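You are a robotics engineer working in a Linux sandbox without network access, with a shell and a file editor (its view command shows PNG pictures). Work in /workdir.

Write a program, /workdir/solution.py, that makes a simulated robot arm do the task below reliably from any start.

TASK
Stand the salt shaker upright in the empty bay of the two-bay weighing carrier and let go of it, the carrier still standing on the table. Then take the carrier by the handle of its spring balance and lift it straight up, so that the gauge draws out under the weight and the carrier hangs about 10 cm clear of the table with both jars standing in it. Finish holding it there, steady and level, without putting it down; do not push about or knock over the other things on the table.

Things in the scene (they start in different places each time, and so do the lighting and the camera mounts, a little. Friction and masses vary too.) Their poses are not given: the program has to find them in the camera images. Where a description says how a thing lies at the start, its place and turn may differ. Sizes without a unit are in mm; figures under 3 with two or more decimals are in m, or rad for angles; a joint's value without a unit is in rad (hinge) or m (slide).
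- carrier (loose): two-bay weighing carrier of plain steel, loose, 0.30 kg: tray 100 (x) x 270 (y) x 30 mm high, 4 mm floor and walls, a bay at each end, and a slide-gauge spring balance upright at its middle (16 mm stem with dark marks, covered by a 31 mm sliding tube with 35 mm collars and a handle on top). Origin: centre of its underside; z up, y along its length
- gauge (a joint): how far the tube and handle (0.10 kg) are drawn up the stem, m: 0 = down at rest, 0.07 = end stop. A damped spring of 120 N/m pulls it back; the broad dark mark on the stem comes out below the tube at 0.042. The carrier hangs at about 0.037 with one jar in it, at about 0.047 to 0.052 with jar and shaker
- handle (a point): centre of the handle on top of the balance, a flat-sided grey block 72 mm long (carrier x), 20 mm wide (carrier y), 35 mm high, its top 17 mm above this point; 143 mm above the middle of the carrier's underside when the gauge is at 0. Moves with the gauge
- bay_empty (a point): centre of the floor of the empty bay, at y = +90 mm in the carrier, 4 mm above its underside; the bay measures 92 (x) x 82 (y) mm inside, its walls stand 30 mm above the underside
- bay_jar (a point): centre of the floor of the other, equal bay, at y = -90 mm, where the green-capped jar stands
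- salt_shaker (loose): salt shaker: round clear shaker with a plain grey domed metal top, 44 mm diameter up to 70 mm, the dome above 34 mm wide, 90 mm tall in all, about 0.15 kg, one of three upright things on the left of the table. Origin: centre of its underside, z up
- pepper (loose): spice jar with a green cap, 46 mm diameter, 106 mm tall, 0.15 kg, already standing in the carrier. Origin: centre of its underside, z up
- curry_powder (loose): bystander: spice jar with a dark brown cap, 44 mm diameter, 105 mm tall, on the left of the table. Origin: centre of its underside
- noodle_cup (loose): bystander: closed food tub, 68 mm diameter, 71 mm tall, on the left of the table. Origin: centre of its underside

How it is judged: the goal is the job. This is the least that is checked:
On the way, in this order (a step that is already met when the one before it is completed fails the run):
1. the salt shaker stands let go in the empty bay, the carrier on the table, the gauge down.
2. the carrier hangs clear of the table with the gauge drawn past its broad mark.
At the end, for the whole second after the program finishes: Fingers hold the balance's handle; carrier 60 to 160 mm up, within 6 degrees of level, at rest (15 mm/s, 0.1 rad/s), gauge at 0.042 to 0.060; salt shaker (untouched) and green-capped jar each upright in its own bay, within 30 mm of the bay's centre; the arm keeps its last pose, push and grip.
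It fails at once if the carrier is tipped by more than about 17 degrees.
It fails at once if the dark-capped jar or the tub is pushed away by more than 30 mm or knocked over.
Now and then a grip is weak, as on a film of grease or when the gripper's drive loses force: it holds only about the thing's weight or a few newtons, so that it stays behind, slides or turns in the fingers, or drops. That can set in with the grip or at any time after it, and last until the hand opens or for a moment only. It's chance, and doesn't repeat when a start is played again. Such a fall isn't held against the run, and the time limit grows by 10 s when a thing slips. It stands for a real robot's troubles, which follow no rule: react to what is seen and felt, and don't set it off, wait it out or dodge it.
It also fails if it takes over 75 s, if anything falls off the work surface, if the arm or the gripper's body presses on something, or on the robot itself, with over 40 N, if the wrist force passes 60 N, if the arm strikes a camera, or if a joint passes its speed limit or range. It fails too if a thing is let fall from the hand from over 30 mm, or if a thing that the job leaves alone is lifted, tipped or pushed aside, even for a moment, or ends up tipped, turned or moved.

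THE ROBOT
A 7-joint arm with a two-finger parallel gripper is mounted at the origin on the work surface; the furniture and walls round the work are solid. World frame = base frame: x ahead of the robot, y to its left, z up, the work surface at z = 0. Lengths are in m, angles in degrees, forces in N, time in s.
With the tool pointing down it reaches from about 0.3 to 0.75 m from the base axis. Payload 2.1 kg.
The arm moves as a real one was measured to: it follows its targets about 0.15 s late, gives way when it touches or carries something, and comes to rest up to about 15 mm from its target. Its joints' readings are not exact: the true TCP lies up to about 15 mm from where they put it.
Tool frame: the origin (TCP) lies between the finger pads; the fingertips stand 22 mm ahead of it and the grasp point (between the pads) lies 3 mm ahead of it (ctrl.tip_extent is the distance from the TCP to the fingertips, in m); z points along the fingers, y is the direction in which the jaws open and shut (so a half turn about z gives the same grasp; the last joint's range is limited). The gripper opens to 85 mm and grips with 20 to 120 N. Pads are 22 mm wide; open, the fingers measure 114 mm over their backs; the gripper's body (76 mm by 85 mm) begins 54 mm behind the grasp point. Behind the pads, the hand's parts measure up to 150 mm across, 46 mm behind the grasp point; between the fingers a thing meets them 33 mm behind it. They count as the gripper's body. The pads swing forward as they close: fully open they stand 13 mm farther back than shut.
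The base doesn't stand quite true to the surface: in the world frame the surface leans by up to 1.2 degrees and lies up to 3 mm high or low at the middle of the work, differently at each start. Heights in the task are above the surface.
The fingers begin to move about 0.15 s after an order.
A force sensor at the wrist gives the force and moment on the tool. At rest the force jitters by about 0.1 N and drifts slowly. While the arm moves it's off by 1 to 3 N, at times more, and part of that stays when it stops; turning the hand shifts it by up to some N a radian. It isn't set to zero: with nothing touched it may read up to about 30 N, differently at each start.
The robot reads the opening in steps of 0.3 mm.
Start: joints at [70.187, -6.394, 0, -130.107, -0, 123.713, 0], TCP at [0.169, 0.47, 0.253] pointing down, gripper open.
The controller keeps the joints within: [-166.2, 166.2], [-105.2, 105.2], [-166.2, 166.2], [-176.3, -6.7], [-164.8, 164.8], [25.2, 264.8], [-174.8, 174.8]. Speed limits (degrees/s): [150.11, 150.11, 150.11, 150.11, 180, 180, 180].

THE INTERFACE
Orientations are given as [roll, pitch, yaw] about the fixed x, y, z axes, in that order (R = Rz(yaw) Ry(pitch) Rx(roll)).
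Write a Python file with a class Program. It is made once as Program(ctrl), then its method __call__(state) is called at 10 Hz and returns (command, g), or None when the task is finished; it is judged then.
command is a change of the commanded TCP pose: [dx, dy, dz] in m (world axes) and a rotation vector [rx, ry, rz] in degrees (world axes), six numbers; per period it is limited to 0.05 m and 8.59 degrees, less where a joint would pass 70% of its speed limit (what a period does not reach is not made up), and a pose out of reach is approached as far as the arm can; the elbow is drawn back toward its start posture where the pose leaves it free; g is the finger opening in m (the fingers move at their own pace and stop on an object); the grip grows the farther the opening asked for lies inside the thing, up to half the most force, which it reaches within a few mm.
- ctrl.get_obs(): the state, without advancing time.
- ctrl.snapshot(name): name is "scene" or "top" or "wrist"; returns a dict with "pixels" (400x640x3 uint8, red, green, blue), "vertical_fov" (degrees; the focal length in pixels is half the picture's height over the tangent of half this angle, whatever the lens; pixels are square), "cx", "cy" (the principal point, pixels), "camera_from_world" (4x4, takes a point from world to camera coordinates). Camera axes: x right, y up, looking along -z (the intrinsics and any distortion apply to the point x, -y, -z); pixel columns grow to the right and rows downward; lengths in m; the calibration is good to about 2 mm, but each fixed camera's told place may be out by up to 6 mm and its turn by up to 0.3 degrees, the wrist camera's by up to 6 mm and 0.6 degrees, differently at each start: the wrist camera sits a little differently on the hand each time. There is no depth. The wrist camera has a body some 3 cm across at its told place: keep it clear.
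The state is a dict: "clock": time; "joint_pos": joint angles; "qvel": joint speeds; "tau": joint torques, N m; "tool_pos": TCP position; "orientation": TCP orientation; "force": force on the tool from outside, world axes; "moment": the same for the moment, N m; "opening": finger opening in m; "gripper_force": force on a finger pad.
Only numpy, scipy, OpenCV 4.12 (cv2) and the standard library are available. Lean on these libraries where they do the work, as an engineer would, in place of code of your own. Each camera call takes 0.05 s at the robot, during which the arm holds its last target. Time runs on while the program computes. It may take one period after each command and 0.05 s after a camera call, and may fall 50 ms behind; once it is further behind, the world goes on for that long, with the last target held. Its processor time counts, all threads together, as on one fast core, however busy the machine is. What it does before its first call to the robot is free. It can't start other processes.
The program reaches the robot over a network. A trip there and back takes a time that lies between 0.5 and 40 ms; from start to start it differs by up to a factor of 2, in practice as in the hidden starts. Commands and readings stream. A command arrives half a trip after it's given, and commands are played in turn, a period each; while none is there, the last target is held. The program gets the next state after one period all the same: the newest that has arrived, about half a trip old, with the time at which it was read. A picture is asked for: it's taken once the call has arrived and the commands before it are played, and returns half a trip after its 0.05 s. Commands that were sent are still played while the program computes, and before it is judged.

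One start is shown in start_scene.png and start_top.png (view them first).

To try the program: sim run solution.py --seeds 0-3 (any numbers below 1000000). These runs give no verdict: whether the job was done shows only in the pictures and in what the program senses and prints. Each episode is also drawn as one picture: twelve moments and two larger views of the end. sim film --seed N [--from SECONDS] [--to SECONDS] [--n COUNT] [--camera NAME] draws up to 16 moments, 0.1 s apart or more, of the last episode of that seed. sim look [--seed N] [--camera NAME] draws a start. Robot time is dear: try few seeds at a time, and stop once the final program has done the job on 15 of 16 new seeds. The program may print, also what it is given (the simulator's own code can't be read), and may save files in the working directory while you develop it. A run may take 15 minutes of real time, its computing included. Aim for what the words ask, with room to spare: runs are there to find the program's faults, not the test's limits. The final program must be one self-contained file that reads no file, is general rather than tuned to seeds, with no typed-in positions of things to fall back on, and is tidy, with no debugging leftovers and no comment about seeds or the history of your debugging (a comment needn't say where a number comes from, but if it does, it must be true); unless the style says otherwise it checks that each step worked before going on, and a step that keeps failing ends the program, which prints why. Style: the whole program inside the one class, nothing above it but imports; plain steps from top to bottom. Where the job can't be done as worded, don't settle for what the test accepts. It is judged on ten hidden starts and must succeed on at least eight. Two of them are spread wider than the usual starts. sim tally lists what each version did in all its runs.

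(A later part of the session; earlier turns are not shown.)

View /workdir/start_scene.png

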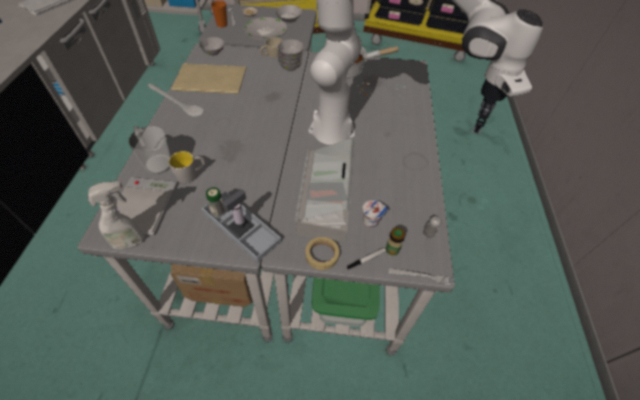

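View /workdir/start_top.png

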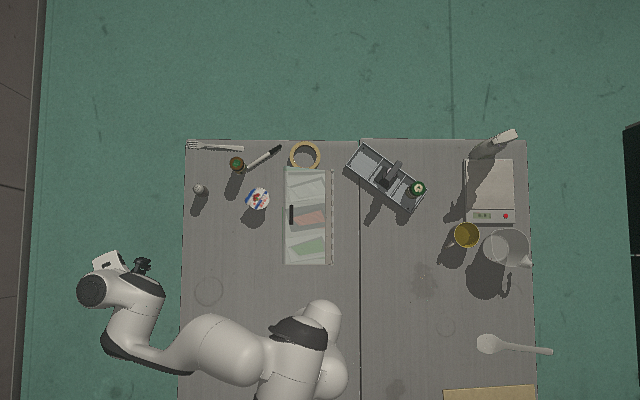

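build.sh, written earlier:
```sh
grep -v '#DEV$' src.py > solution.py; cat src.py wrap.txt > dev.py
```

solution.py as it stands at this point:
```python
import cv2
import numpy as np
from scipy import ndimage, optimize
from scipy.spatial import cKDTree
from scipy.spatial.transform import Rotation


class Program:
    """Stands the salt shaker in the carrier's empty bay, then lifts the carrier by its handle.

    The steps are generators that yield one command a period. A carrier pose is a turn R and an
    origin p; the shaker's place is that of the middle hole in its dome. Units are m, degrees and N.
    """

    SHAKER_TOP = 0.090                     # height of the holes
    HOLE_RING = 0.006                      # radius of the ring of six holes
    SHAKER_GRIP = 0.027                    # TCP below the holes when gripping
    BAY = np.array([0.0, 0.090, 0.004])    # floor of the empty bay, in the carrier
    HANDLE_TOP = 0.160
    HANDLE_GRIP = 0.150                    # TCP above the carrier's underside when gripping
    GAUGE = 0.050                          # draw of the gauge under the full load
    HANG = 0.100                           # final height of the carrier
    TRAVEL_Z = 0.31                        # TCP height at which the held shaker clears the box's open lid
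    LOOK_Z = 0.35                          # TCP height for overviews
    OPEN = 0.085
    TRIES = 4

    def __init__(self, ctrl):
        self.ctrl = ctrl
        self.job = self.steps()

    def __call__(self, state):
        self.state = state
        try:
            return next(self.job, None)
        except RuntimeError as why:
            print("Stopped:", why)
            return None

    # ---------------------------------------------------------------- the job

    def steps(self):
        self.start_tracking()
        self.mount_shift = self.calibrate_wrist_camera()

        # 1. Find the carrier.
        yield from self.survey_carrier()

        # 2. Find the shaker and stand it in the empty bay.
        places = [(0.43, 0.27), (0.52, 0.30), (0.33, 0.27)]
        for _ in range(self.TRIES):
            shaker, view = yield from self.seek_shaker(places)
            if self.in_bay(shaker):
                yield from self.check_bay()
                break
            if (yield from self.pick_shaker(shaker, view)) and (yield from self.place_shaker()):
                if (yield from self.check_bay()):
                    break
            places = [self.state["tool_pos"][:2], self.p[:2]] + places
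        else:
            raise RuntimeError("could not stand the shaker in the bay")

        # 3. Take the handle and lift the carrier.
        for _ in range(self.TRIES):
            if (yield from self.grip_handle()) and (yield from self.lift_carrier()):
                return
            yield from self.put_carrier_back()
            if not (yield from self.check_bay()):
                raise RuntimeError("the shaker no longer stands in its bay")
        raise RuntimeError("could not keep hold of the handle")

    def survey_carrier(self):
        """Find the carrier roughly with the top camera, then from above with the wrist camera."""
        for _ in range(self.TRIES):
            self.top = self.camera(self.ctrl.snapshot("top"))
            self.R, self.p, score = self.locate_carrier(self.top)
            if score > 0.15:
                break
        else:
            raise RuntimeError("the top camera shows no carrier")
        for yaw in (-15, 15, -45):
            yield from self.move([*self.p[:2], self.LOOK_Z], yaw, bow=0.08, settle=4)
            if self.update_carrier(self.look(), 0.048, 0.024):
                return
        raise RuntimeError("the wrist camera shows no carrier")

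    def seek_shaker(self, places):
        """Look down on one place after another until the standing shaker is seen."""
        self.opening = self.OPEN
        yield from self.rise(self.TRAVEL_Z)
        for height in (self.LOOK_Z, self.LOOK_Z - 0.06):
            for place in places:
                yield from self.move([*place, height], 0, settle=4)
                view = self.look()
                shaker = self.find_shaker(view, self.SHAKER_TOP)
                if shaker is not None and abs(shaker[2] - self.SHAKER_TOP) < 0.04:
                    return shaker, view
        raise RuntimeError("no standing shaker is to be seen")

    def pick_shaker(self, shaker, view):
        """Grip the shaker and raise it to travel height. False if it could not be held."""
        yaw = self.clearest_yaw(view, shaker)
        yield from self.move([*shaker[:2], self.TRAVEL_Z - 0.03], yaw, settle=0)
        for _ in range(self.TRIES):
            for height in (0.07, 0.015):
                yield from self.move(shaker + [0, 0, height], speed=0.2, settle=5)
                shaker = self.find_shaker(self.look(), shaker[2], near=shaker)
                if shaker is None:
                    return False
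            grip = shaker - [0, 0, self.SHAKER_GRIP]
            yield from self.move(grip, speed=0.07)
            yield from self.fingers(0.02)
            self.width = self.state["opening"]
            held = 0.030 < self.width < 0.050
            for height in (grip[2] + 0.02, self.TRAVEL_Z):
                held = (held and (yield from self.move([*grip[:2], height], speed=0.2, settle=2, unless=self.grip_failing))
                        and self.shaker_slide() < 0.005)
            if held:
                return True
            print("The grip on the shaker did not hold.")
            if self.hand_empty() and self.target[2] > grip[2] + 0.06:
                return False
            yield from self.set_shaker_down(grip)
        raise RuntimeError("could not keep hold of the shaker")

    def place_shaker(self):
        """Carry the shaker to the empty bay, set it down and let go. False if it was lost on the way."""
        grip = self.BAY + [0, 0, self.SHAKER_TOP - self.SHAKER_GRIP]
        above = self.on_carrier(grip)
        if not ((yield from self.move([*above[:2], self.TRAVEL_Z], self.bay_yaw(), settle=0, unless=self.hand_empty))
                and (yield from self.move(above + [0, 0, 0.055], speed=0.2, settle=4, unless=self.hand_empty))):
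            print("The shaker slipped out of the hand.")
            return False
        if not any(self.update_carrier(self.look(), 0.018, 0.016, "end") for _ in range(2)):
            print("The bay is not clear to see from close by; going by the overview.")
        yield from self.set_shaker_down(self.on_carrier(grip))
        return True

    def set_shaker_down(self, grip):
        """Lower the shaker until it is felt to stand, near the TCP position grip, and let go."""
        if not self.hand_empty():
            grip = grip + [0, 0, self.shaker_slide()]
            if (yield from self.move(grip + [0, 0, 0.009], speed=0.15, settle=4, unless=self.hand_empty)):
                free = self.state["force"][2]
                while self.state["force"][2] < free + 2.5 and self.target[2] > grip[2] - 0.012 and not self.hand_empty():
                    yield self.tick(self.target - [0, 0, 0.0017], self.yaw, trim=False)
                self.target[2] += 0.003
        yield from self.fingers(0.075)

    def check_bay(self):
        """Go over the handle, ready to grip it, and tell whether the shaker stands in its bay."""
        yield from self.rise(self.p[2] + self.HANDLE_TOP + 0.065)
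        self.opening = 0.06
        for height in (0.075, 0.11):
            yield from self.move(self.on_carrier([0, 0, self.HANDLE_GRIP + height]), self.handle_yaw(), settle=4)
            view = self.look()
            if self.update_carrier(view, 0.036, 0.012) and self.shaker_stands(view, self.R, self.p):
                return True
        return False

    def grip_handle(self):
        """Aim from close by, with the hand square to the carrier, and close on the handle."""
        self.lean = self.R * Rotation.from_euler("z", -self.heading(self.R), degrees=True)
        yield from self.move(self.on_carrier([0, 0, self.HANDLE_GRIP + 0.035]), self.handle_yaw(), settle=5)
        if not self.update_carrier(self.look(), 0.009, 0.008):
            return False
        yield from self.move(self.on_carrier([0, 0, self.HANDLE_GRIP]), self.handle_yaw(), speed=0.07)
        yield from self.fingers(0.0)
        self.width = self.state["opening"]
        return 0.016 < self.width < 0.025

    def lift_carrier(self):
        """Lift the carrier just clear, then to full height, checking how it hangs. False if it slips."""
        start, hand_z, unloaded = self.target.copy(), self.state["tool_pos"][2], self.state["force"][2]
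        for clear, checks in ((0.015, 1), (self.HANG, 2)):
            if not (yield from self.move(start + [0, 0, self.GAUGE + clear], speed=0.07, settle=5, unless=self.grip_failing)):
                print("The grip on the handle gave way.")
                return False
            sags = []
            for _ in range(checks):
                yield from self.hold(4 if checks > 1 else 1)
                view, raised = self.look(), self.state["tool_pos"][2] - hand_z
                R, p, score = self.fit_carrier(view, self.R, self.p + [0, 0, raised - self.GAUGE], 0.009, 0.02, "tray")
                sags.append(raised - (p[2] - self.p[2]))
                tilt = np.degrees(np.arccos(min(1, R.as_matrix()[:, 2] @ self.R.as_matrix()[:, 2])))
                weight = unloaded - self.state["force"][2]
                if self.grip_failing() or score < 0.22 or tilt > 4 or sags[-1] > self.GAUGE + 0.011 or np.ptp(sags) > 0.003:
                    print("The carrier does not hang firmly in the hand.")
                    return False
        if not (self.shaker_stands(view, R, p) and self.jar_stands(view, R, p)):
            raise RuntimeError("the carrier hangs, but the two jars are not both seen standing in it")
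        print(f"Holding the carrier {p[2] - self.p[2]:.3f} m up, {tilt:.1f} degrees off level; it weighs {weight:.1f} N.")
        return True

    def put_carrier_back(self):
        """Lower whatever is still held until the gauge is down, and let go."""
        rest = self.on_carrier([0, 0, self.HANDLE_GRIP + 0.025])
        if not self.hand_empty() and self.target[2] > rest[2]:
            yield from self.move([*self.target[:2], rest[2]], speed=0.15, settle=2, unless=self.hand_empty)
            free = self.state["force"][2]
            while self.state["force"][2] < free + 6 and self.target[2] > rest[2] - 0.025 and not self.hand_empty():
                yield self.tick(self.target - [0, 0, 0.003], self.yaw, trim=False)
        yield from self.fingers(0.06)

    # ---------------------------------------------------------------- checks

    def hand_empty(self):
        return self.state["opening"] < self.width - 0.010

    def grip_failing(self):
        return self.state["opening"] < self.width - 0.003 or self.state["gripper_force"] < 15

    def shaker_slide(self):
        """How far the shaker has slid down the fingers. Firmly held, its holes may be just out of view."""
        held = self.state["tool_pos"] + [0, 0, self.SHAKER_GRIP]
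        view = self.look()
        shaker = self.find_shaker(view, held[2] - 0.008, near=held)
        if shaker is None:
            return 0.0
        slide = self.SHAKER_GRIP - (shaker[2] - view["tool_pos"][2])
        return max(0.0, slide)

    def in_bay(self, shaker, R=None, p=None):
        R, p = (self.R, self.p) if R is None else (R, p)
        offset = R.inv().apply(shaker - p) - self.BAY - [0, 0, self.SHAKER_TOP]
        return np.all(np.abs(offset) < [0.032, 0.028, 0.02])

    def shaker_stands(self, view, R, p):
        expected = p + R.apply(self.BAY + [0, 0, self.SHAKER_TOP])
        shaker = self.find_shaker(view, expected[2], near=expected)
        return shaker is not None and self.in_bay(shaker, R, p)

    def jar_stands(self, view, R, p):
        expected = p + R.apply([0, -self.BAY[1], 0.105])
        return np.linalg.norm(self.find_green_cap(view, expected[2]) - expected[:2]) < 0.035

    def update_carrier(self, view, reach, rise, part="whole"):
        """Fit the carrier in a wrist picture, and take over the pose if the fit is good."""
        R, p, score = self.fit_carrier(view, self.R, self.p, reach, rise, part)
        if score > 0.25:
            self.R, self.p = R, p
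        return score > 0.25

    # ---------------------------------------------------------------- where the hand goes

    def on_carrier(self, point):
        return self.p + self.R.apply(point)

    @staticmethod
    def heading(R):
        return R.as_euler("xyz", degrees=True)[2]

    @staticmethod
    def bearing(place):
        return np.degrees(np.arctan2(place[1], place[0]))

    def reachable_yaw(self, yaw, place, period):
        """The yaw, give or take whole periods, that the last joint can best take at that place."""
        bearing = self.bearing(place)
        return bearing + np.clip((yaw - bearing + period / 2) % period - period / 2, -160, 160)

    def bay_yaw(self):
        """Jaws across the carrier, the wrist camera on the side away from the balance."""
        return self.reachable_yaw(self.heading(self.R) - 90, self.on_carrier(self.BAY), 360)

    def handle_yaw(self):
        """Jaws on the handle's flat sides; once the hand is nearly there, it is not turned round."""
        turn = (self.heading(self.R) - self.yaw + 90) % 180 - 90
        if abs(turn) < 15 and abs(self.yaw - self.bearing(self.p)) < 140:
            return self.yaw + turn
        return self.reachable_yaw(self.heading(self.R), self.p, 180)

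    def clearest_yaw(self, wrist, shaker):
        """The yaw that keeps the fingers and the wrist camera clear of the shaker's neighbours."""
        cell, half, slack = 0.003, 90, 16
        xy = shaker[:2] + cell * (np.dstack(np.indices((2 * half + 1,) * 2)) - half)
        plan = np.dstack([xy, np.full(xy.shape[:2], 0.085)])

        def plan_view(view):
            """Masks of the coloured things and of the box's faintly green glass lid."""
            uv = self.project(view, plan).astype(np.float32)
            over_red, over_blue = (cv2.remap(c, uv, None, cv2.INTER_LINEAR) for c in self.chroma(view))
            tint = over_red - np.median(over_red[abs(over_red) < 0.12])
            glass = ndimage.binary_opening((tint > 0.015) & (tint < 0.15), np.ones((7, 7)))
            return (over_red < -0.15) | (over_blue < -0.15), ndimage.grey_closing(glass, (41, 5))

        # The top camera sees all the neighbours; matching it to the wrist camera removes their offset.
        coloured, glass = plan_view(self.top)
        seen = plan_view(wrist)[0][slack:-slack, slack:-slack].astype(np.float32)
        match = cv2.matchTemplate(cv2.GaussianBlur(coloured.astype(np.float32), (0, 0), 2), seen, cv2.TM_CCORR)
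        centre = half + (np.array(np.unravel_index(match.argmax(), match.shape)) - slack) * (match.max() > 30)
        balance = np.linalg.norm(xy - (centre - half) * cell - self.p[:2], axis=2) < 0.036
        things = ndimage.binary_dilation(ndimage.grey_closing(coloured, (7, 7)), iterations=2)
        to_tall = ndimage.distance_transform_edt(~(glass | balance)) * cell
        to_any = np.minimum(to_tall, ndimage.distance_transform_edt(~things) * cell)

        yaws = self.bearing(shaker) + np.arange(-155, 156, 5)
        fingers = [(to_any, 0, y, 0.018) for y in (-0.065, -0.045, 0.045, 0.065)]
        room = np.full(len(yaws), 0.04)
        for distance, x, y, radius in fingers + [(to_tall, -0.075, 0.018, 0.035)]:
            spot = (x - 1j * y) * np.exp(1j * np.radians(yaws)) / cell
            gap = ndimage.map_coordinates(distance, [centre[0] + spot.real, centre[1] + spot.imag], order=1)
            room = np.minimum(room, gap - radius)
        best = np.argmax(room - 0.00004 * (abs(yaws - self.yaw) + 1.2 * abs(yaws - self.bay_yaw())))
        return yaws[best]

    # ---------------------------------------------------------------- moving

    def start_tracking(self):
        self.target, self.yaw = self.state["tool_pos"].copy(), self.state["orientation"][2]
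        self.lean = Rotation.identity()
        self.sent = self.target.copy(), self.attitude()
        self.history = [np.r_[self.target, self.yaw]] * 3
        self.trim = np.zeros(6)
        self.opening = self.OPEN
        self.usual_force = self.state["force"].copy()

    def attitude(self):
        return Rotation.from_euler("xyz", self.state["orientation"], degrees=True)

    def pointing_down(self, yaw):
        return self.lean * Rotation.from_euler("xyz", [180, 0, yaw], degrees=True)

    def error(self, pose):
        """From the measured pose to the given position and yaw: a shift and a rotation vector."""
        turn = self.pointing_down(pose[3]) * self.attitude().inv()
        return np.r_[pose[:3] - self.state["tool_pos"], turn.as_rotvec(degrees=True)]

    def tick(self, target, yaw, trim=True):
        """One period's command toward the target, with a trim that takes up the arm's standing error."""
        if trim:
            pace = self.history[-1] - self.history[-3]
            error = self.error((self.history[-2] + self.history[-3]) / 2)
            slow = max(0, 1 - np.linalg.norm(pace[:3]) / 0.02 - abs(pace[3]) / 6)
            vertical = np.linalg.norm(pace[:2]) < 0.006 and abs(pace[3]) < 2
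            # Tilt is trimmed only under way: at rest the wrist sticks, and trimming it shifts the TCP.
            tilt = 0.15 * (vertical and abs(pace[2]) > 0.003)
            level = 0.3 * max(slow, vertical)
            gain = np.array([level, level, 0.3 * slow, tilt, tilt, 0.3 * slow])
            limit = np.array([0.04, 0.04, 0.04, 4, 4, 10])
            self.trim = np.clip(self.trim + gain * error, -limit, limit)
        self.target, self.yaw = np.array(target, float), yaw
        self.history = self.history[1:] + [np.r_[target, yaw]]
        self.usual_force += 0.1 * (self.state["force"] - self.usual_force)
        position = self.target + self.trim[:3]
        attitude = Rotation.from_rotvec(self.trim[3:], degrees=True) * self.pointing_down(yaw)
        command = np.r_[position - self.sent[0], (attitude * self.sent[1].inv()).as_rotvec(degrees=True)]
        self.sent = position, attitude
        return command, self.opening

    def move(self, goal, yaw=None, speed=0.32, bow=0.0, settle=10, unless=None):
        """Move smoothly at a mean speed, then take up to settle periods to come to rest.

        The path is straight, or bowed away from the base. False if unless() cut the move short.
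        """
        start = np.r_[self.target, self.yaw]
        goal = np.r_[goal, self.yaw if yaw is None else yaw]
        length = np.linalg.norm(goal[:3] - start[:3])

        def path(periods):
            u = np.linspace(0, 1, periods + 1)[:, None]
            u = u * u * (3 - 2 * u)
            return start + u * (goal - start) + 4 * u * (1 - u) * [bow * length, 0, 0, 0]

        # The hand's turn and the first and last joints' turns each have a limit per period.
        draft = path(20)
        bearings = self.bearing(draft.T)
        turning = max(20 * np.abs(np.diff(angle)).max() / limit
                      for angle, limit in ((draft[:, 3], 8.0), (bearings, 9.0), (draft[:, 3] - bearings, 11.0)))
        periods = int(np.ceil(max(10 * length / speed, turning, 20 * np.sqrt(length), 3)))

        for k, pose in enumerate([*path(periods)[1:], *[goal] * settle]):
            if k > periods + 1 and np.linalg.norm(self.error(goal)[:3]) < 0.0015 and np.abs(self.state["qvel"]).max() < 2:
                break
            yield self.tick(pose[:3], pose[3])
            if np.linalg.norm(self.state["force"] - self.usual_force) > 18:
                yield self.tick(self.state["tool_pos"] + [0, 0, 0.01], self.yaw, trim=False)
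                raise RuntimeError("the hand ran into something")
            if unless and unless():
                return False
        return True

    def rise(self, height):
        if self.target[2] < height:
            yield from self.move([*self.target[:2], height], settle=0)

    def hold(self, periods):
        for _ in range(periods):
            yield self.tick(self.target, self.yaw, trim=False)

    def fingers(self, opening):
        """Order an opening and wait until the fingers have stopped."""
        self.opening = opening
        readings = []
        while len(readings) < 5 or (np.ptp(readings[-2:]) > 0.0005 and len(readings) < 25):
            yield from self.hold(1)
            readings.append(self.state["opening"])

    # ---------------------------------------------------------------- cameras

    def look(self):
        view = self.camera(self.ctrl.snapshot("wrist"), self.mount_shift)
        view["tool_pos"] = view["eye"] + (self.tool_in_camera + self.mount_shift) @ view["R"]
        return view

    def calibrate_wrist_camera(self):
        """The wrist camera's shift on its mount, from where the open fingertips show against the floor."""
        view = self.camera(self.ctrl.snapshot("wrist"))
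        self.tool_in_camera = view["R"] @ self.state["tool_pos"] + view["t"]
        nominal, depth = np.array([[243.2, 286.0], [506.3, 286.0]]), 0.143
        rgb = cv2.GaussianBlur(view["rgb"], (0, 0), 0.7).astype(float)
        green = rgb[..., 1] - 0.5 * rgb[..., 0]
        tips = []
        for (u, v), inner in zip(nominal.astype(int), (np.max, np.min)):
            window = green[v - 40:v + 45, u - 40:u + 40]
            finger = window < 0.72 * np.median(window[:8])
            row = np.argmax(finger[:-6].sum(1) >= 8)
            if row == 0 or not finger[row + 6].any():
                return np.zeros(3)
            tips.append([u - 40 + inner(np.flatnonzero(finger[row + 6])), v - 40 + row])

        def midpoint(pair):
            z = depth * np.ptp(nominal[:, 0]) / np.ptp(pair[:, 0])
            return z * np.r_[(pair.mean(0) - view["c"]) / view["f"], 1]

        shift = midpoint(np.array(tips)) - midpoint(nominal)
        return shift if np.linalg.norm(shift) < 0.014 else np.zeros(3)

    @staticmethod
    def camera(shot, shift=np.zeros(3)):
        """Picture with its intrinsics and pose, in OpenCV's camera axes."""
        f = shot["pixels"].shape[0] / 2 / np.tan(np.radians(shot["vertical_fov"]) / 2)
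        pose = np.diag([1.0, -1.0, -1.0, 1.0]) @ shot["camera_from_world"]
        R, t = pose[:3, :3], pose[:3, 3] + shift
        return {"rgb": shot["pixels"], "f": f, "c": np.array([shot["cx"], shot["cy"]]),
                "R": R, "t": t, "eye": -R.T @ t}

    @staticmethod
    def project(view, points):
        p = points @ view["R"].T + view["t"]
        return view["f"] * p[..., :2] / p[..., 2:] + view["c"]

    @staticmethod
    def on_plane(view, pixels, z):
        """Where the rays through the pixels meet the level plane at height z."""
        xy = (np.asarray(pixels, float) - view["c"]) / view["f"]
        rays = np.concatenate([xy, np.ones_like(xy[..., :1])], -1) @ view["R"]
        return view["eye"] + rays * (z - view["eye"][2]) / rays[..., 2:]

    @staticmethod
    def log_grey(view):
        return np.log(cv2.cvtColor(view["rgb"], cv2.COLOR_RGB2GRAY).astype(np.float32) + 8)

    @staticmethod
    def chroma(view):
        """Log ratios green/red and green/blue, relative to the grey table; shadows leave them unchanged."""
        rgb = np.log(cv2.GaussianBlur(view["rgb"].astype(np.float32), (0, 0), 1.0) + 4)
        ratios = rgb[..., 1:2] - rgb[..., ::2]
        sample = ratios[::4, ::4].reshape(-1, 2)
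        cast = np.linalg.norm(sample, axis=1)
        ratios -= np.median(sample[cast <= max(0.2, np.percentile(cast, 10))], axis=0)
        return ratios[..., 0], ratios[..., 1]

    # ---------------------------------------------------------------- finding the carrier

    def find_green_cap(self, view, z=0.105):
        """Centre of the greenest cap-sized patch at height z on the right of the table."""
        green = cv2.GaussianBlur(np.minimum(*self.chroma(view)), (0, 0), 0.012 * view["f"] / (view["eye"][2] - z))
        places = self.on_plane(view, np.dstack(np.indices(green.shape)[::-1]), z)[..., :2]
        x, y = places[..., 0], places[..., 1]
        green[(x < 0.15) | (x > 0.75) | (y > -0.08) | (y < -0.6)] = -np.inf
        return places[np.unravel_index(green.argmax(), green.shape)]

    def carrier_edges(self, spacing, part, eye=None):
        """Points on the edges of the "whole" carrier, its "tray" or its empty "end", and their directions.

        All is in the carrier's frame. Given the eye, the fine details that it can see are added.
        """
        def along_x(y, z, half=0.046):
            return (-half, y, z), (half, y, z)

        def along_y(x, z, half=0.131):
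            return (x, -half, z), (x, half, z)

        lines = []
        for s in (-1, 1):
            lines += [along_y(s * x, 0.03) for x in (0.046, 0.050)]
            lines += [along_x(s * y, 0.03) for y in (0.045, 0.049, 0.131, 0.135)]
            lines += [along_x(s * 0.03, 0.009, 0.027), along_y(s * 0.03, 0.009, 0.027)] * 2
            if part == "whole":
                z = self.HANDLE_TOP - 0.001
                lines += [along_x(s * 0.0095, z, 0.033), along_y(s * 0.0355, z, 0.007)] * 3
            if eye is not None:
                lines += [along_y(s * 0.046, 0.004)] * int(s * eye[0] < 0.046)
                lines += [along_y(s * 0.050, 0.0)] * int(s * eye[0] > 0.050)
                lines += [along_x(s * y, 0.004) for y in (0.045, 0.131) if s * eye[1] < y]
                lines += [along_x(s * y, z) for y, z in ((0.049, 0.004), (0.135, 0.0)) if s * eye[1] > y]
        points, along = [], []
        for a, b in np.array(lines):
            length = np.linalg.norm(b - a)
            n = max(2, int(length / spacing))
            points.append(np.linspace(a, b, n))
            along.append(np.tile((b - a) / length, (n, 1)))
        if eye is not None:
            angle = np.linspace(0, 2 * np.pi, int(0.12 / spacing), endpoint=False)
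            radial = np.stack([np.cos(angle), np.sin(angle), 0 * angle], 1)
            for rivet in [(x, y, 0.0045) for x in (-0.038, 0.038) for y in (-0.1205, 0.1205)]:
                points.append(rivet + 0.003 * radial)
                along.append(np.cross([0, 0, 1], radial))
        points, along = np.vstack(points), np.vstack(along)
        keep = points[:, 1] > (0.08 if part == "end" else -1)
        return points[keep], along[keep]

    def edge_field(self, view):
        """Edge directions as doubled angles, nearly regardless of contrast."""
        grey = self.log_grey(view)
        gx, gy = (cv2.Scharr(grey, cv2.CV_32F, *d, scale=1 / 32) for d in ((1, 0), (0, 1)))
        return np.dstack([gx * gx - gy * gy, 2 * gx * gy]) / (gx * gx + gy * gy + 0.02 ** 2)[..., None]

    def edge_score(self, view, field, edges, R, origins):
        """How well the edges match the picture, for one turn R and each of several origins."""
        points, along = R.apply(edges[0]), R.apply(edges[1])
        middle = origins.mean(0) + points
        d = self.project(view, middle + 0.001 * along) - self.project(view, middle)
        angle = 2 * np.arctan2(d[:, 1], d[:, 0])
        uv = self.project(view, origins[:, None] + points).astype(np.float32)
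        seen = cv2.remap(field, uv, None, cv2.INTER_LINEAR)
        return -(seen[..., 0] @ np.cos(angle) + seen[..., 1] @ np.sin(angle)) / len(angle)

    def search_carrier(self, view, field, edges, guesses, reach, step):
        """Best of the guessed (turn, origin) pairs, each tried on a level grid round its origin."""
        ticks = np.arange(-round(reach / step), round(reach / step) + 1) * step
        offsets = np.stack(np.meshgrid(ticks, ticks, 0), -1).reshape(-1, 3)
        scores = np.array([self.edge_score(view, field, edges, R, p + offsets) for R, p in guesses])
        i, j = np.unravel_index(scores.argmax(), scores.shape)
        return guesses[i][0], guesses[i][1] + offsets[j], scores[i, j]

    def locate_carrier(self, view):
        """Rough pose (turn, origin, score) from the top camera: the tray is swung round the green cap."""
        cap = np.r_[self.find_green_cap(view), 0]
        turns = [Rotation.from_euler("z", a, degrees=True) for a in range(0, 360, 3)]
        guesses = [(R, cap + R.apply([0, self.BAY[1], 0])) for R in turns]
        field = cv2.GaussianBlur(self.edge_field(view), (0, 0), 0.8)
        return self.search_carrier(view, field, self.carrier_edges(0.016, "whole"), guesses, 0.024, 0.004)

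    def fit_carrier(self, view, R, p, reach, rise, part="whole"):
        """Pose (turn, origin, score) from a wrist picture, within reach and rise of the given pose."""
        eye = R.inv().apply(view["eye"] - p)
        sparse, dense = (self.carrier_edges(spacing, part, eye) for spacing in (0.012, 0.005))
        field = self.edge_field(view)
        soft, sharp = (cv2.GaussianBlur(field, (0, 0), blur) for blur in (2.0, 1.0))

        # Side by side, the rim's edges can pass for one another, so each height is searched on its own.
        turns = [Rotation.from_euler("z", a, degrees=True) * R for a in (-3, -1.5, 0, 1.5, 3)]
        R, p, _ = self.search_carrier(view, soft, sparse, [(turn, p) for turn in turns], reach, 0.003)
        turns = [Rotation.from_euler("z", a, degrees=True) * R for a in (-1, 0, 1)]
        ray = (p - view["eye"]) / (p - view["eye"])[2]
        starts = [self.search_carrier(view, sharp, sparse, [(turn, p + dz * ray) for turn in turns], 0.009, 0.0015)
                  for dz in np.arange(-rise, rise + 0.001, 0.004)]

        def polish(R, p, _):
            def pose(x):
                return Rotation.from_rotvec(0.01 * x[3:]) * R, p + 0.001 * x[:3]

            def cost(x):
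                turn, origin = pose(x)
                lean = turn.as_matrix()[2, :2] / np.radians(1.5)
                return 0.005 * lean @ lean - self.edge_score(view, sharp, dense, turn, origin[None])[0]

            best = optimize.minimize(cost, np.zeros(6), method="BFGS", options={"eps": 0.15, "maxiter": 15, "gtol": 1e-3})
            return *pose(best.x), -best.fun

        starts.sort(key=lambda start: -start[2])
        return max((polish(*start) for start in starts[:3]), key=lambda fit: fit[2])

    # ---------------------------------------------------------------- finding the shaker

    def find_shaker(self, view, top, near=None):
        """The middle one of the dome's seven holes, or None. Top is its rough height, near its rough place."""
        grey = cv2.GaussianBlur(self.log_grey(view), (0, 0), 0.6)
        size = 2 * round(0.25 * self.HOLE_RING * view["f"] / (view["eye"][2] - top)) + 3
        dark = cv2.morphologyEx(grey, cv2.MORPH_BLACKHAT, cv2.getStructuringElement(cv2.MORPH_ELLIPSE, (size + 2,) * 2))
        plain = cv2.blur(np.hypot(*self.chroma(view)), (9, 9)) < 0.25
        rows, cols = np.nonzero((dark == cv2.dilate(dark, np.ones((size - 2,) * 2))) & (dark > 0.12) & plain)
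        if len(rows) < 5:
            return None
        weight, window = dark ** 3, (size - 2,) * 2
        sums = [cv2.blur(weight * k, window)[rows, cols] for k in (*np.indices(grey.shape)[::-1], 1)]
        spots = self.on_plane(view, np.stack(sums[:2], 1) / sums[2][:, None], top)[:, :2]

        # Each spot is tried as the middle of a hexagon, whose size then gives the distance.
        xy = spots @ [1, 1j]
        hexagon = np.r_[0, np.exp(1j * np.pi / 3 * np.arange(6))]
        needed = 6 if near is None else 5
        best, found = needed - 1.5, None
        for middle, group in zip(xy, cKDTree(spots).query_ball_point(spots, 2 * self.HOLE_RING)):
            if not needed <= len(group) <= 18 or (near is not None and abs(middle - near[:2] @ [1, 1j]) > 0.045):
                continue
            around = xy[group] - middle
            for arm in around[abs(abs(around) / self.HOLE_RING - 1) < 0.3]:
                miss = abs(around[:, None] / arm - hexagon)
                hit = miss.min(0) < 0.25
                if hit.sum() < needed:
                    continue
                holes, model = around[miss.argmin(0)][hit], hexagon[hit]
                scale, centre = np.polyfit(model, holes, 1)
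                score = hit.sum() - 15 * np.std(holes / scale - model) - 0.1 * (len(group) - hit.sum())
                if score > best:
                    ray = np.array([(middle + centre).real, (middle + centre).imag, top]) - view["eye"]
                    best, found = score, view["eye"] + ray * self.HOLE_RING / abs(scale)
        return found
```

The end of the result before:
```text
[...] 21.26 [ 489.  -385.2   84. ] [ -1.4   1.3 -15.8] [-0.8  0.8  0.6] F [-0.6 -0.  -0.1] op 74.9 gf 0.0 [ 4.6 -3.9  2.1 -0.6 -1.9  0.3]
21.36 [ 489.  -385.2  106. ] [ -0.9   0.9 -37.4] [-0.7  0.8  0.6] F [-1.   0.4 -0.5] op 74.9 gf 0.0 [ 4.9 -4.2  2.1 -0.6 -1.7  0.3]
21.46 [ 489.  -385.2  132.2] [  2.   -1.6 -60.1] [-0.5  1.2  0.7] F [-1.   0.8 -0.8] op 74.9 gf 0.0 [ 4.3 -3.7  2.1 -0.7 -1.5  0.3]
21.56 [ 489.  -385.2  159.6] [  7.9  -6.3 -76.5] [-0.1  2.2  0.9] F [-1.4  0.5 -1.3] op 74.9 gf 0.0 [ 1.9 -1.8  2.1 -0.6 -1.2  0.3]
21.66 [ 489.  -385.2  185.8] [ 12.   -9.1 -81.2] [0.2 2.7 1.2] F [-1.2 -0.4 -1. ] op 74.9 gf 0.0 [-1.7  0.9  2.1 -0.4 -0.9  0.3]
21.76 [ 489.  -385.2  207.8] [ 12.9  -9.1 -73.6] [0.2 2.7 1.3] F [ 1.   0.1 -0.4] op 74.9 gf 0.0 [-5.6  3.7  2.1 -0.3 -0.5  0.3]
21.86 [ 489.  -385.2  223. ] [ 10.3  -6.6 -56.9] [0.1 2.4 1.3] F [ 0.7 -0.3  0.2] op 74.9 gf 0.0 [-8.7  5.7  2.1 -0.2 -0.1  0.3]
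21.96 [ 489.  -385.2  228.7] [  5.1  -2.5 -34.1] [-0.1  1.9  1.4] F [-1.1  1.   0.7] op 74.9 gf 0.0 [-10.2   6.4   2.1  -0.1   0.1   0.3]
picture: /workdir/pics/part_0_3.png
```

```bash
cd /workdir; python3 - <<'E'
s=open('src.py').read()
s=s.replace('''        yield from self.fingers(0.075)
''','''        yield from self.fingers(0.078)
        yield from self.move(self.target + [0, 0, 0.05], speed=0.06, settle=0)
''')
s=s.replace('''        for k, pose in enumerate([*path''','''        pushed = 0
        for k, pose in enumerate([*path''')
s=s.replace('''            if np.linalg.norm(self.state["force"] - self.usual_force) > 18:
''','''            pushed = pushed + 1 if np.linalg.norm(self.state["force"] - self.usual_force) > 15 else 0
            if pushed > 1:
''')
s=s.replace('''speed=0.07)
        yield from self.fingers(0.0)''','''speed=0.07)
        self.unloaded = self.state["force"][2]
        yield from self.fingers(0.0)''').replace('''start, hand_z, unloaded = self.target.copy(), self.state["tool_pos"][2], self.state["force"][2]''','''start, hand_z = self.target.copy(), self.state["tool_pos"][2]''').replace("weight = unloaded","weight = self.unloaded")
open('src.py','w').write(s)
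E
sh build.sh; sim run dev.py --seeds 5-12 > o.txt; grep -v -e '^    shaker \[' -e 'drawn' o.txt | cut -c1-170
```

View /workdir/pics/part_0_3.png

```text
seed 5: ran (32.82 s, 1.1 s of it while the program computed)
  peaks (forces smoothed over 0.04 s; joint_speed as a share of its limit): {'wrist_N': 7.42, 'joint_speed': 0.47}
  printed:
    carrier whole [ 0.4998 -0.34   -0.0041] [  0.4   0.  171.1] 0.61
    in bay [ 0.1765 -0.6341  0.0096]
    yaw 53.847790592070666 room 0.04 [-0.015  0.012]
    slide 6.217534728961832e-06
    slide 0.0010119392932655714
    carrier end [ 0.5004 -0.3324 -0.0016] [ -0.6   0.6 171.3] 0.73
    slide 0.00042030812479858584
    carrier whole [ 0.5018 -0.3364 -0.0018] [  0.3   0.4 171.6] 0.59
    in bay [ 0.0023  0.0019 -0.0001]
    carrier whole [ 0.5028 -0.3349 -0.0019] [  0.4   0.4 171.6] 0.56
    hang 0.04873320315267171 0.1436028342406345 6.812563858455203 0.5382384532881506
    hang 0.04891674784247037 0.1579559634385254 6.9547412006893055 0.5400812883834786
    hang 0.048588825725660645 0.18050183714233836 6.878642474983376 0.5383473854158384
    in bay [0.0021 0.0024 0.0004]
    Holding the carrier 0.103 m up, 0.2 degrees off level; it weighs 6.9 N.
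    d/r_1799214267_2343.pkl
seed 6: ran (34.01 s, 1.4 s of it while the program computed)
  peaks (forces smoothed over 0.04 s; joint_speed as a share of its limit): {'wrist_N': 7.26, 'joint_speed': 0.48}
  printed:
    carrier whole [ 0.4343 -0.3434  0.0002] [  0.4   0.  130.5] 0.56
    in bay [ 0.4329 -0.4613  0.0055]
    yaw 87.53449680631292 room 0.04 [-0.012  0.009]
    slide 0.00034289521246349056
    slide 0.000586146259749596
    carrier end [ 0.4352 -0.3321  0.0042] [  0.4   0.  130.8] 0.7
    slide 0.0003787619383517661
    carrier whole [ 0.4354 -0.3395  0.0036] [  1.9   0.2 130.7] 0.58
    in bay [-0.0006 -0.0021  0.0001]
    carrier whole [ 0.4362 -0.3385  0.0035] [  1.9   0.3 130.9] 0.57
    hang 0.046095886172976 0.14391446517864898 6.922480492462262 0.501061052923943
    hang 0.04614733190422164 0.07798599100405071 6.967940619537255 0.517956421934041
    hang 0.04696440606785088 1.0197361249482613 6.988890692699501 0.5206490033976259
    in bay [-0.0012 -0.0021  0.0018]
    Holding the carrier 0.103 m up, 1.0 degrees off level; it weighs 7.0 N.
    d/r_1799214267_2346.pkl
seed 7: ran (32.57 s, 1.32 s of it while the program computed)
  peaks (forces smoothed over 0.04 s; joint_speed as a share of its limit): {'wrist_N': 7.32, 'joint_speed': 0.49}
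  printed:
    carrier whole [ 0.4159 -0.2984 -0.0006] [  0.2   0.7 163.9] 0.58
    in bay [ 0.1368 -0.6124  0.0131]
    yaw 24.45937177326917 room 0.02642589208978208 [-0.012  0.012]
    slide 0.0021417921477654596
    slide 0.002779830091242195
    carrier end [ 0.413  -0.2896 -0.0006] [  0.2   0.7 164. ] 0.58
    slide 0.0028484085082291256
    carrier whole [ 0.4162 -0.294  -0.0005] [  0.2   0.8 164.3] 0.55
    in bay [ 0.0029 -0.0005  0.0025]
    carrier whole [ 0.417  -0.2925 -0.0006] [  0.2   0.9 164.4] 0.52
    hang 0.046644018015461114 0.3707844664346887 7.013963143018263 0.4979623920068965
    hang 0.04674997130196684 0.05962052227878565 7.074289917551749 0.5163699110093802
    hang 0.046936222339751796 0.10734245644585952 6.968186389671336 0.5164408606087668
    in bay [ 0.0037 -0.0015  0.0042]
    Holding the carrier 0.104 m up, 0.1 degrees off level; it weighs 7.0 N.
    d/r_1799214267_2347.pkl
seed 8: ran (46.18 s, 0.97 s of it while the program computed)
  peaks (forces smoothed over 0.04 s; joint_speed as a share of its limit): {'wrist_N': 8.47, 'joint_speed': 0.6}
  printed:
    carrier whole [ 0.4343 -0.3563  0.0004] [   1.     0.3 -160.9] 0.57
    in bay [-0.1576 -0.5776  0.012 ]
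    yaw -104.56578162115287 room 0.03737593990804078 [-0.012  0.006]
    slide -0.0004407222941290416
    slide 0.016283772748359213
    The grip on the shaker did not hold.
    slide -0.0005203114809619012
    slide 0.0014117923624690117
    slide 0.001233197330299616
    carrier end [ 0.433  -0.3512  0.0058] [  -0.2    0.2 -160.8] 0.68
    slide 0.0009439608788211103
    carrier whole [ 0.4342 -0.3524  0.0032] [   0.7    0.5 -160.5] 0.58
    in bay [-0.0003 -0.0019 -0.0018]
    carrier whole [ 0.4356 -0.3509  0.0032] [   0.7    0.4 -160.3] 0.54
    hang 0.048333044200579545 0.28073330402885754 7.027830608173149 0.5421723671690757
    hang 0.04845682841182326 0.6189418706671584 7.231879498500783 0.5386359092442773
    hang 0.048389248679092486 0.6982984889508097 7.23062084400944 0.5410926608185248
    in bay [ 0.0006 -0.0017 -0.002 ]
    Holding the carrier 0.103 m up, 0.7 degrees off level; it weighs 7.2 N.
    d/r_1799214267_2348.pkl
seed 9: ran (34.77 s, 1.01 s of it while the program computed)
  peaks (forces smoothed over 0.04 s; joint_speed as a share of its limit): {'wrist_N': 8.35, 'joint_speed': 0.45}
  printed:
    carrier whole [ 0.3852 -0.3556  0.0027] [   0.8   -0.6 -158.4] 0.53
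    in bay [-0.2985 -0.7035  0.0055]
    yaw 111.74642962984088 room 0.04 [-0.006  0.009]
    slide -0.000936234262917026
    slide -0.0006652271527912944
    carrier end [ 0.3862 -0.3514  0.0059] [   0.5   -0.7 -158.2] 0.67
    slide -0.008103023426975869
    carrier whole [ 0.3861 -0.3524  0.0026] [   0.8   -1.9 -158.3] 0.53
    in bay [0.0045 0.0009 0.0039]
    carrier whole [ 0.3877 -0.3513  0.003 ] [   1.    -2.1 -158. ] 0.51
    hang 0.04935158102616881 0.6371798402580668 6.567122776178667 0.49045515765030406
    hang 0.04948709632556117 0.9311108934575001 7.297445973122968 0.4912843639957553
    hang 0.049495420359321904 0.9012881277268637 7.259265272353086 0.49196116014644214
    in bay [0.0036 0.0011 0.0013]
    Holding the carrier 0.100 m up, 0.9 degrees off level; it weighs 7.3 N.
    d/r_1799214298_2380.pkl
seed 10: ran (33.29 s, 1.11 s of it while the program computed)
  peaks (forces smoothed over 0.04 s; joint_speed as a share of its limit): {'wrist_N': 7.8, 'joint_speed': 0.48}
  printed:
    carrier whole [ 0.4259 -0.3478 -0.0004] [ -1.6   0.3 -42. ] 0.58
    in bay [-0.3871  0.2902  0.0128]
    yaw 21.359073819422395 room 0.037920435147895004 [-0.012  0.015]
    slide -0.0008936793542191172
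    slide -0.00013305424088141601
    carrier end [ 0.4308 -0.3416  0.0037] [ -1.5   0.3 -41.2] 0.67
    slide 0.00016490950096959348
    carrier whole [ 0.4273 -0.3437  0.0006] [ -1.6   0.5 -41.5] 0.54
    in bay [0.0005 0.0034 0.001 ]
    carrier whole [ 0.4282 -0.3422  0.0006] [ -1.7   0.4 -41.3] 0.5
    hang 0.05045982268944325 0.622419579006909 7.287822129512092 0.49020942439628656
    hang 0.0501145320178024 0.09375221673395139 6.948699303749987 0.48595321165511485
    hang 0.049536155896048206 0.7275588218016514 7.079231236736247 0.48733423977724394
    in bay [0.0011 0.0027 0.0001]
    Holding the carrier 0.101 m up, 0.7 degrees off level; it weighs 7.1 N.
    d/r_1799214299_2388.pkl
seed 11: ran (32.99 s, 1.07 s of it while the program computed)
  peaks (forces smoothed over 0.04 s; joint_speed as a share of its limit): {'wrist_N': 8.83, 'joint_speed': 0.45}
  printed:
    carrier whole [ 0.4662 -0.3502 -0.    ] [  0.1  -0.  -87.2] 0.62
    in bay [-0.6103 -0.0756 -0.0068]
    yaw -45.03038634392125 room 0.03509140840603468 [-0.021  0.003]
    slide -0.00043394602460391715
    slide 0.00010911637915131736
    carrier end [ 0.4668 -0.3496  0.0064] [ -1.5  -0.2 -87.1] 0.68
    slide 0.0003162683972255144
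    carrier whole [ 0.4686 -0.3514  0.0018] [  0.4  -0.7 -86.9] 0.54
    in bay [-0.002  -0.0013  0.0042]
    carrier whole [ 0.4694 -0.3495  0.0022] [  0.5  -2.  -86.7] 0.54
    hang 0.04874532849698572 0.5334910087608931 6.909074514546163 0.49186155596578085
    hang 0.04871916373168543 0.6486852446725381 7.125911915633423 0.49250868409157744
    hang 0.04882721875343342 0.5882855237733376 7.096939546552972 0.49195320480760674
    in bay [ 0.001  -0.0014  0.0036]
    Holding the carrier 0.102 m up, 0.6 degrees off level; it weighs 7.1 N.
    d/r_1799214306_2396.pkl
seed 12: ran (34.16 s, 1.23 s of it while the program computed)
  peaks (forces smoothed over 0.04 s; joint_speed as a share of its limit): {'wrist_N': 7.86, 'joint_speed': 0.45}
  printed:
    carrier whole [ 0.4361 -0.3059  0.0079] [   0.2   -0.1 -136.5] 0.54
    in bay [-0.3927 -0.444   0.0014]
    yaw 119.87769814945774 room 0.04 [-0.009  0.018]
    slide -0.00010847493949045148
    slide -0.00046746046405063066
    carrier end [ 0.4353 -0.2978  0.0106] [  -0.5    0.1 -136.4] 0.67
    slide -0.0003558378728961385
    carrier whole [ 0.437  -0.3008  0.0064] [  -0.2    0.1 -135.9] 0.47
    in bay [ 0.0023 -0.0024  0.0049]
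    carrier whole [ 0.4378 -0.299   0.0064] [   0.5   -0.  -135.8] 0.49
    hang 0.050058330229384176 0.04426959569914687 6.67389652277189 0.5511261538298021
    hang 0.05005739174564813 0.07695868888320417 7.059948763404917 0.551412155536433
    hang 0.050049876156032874 0.08628426499254893 7.2638945588294 0.5530952186574747
    in bay [0.0023 0.0006 0.0017]
    Holding the carrier 0.101 m up, 0.1 degrees off level; it weighs 7.3 N.
    d/r_1799214318_2404.pkl
8 run
```

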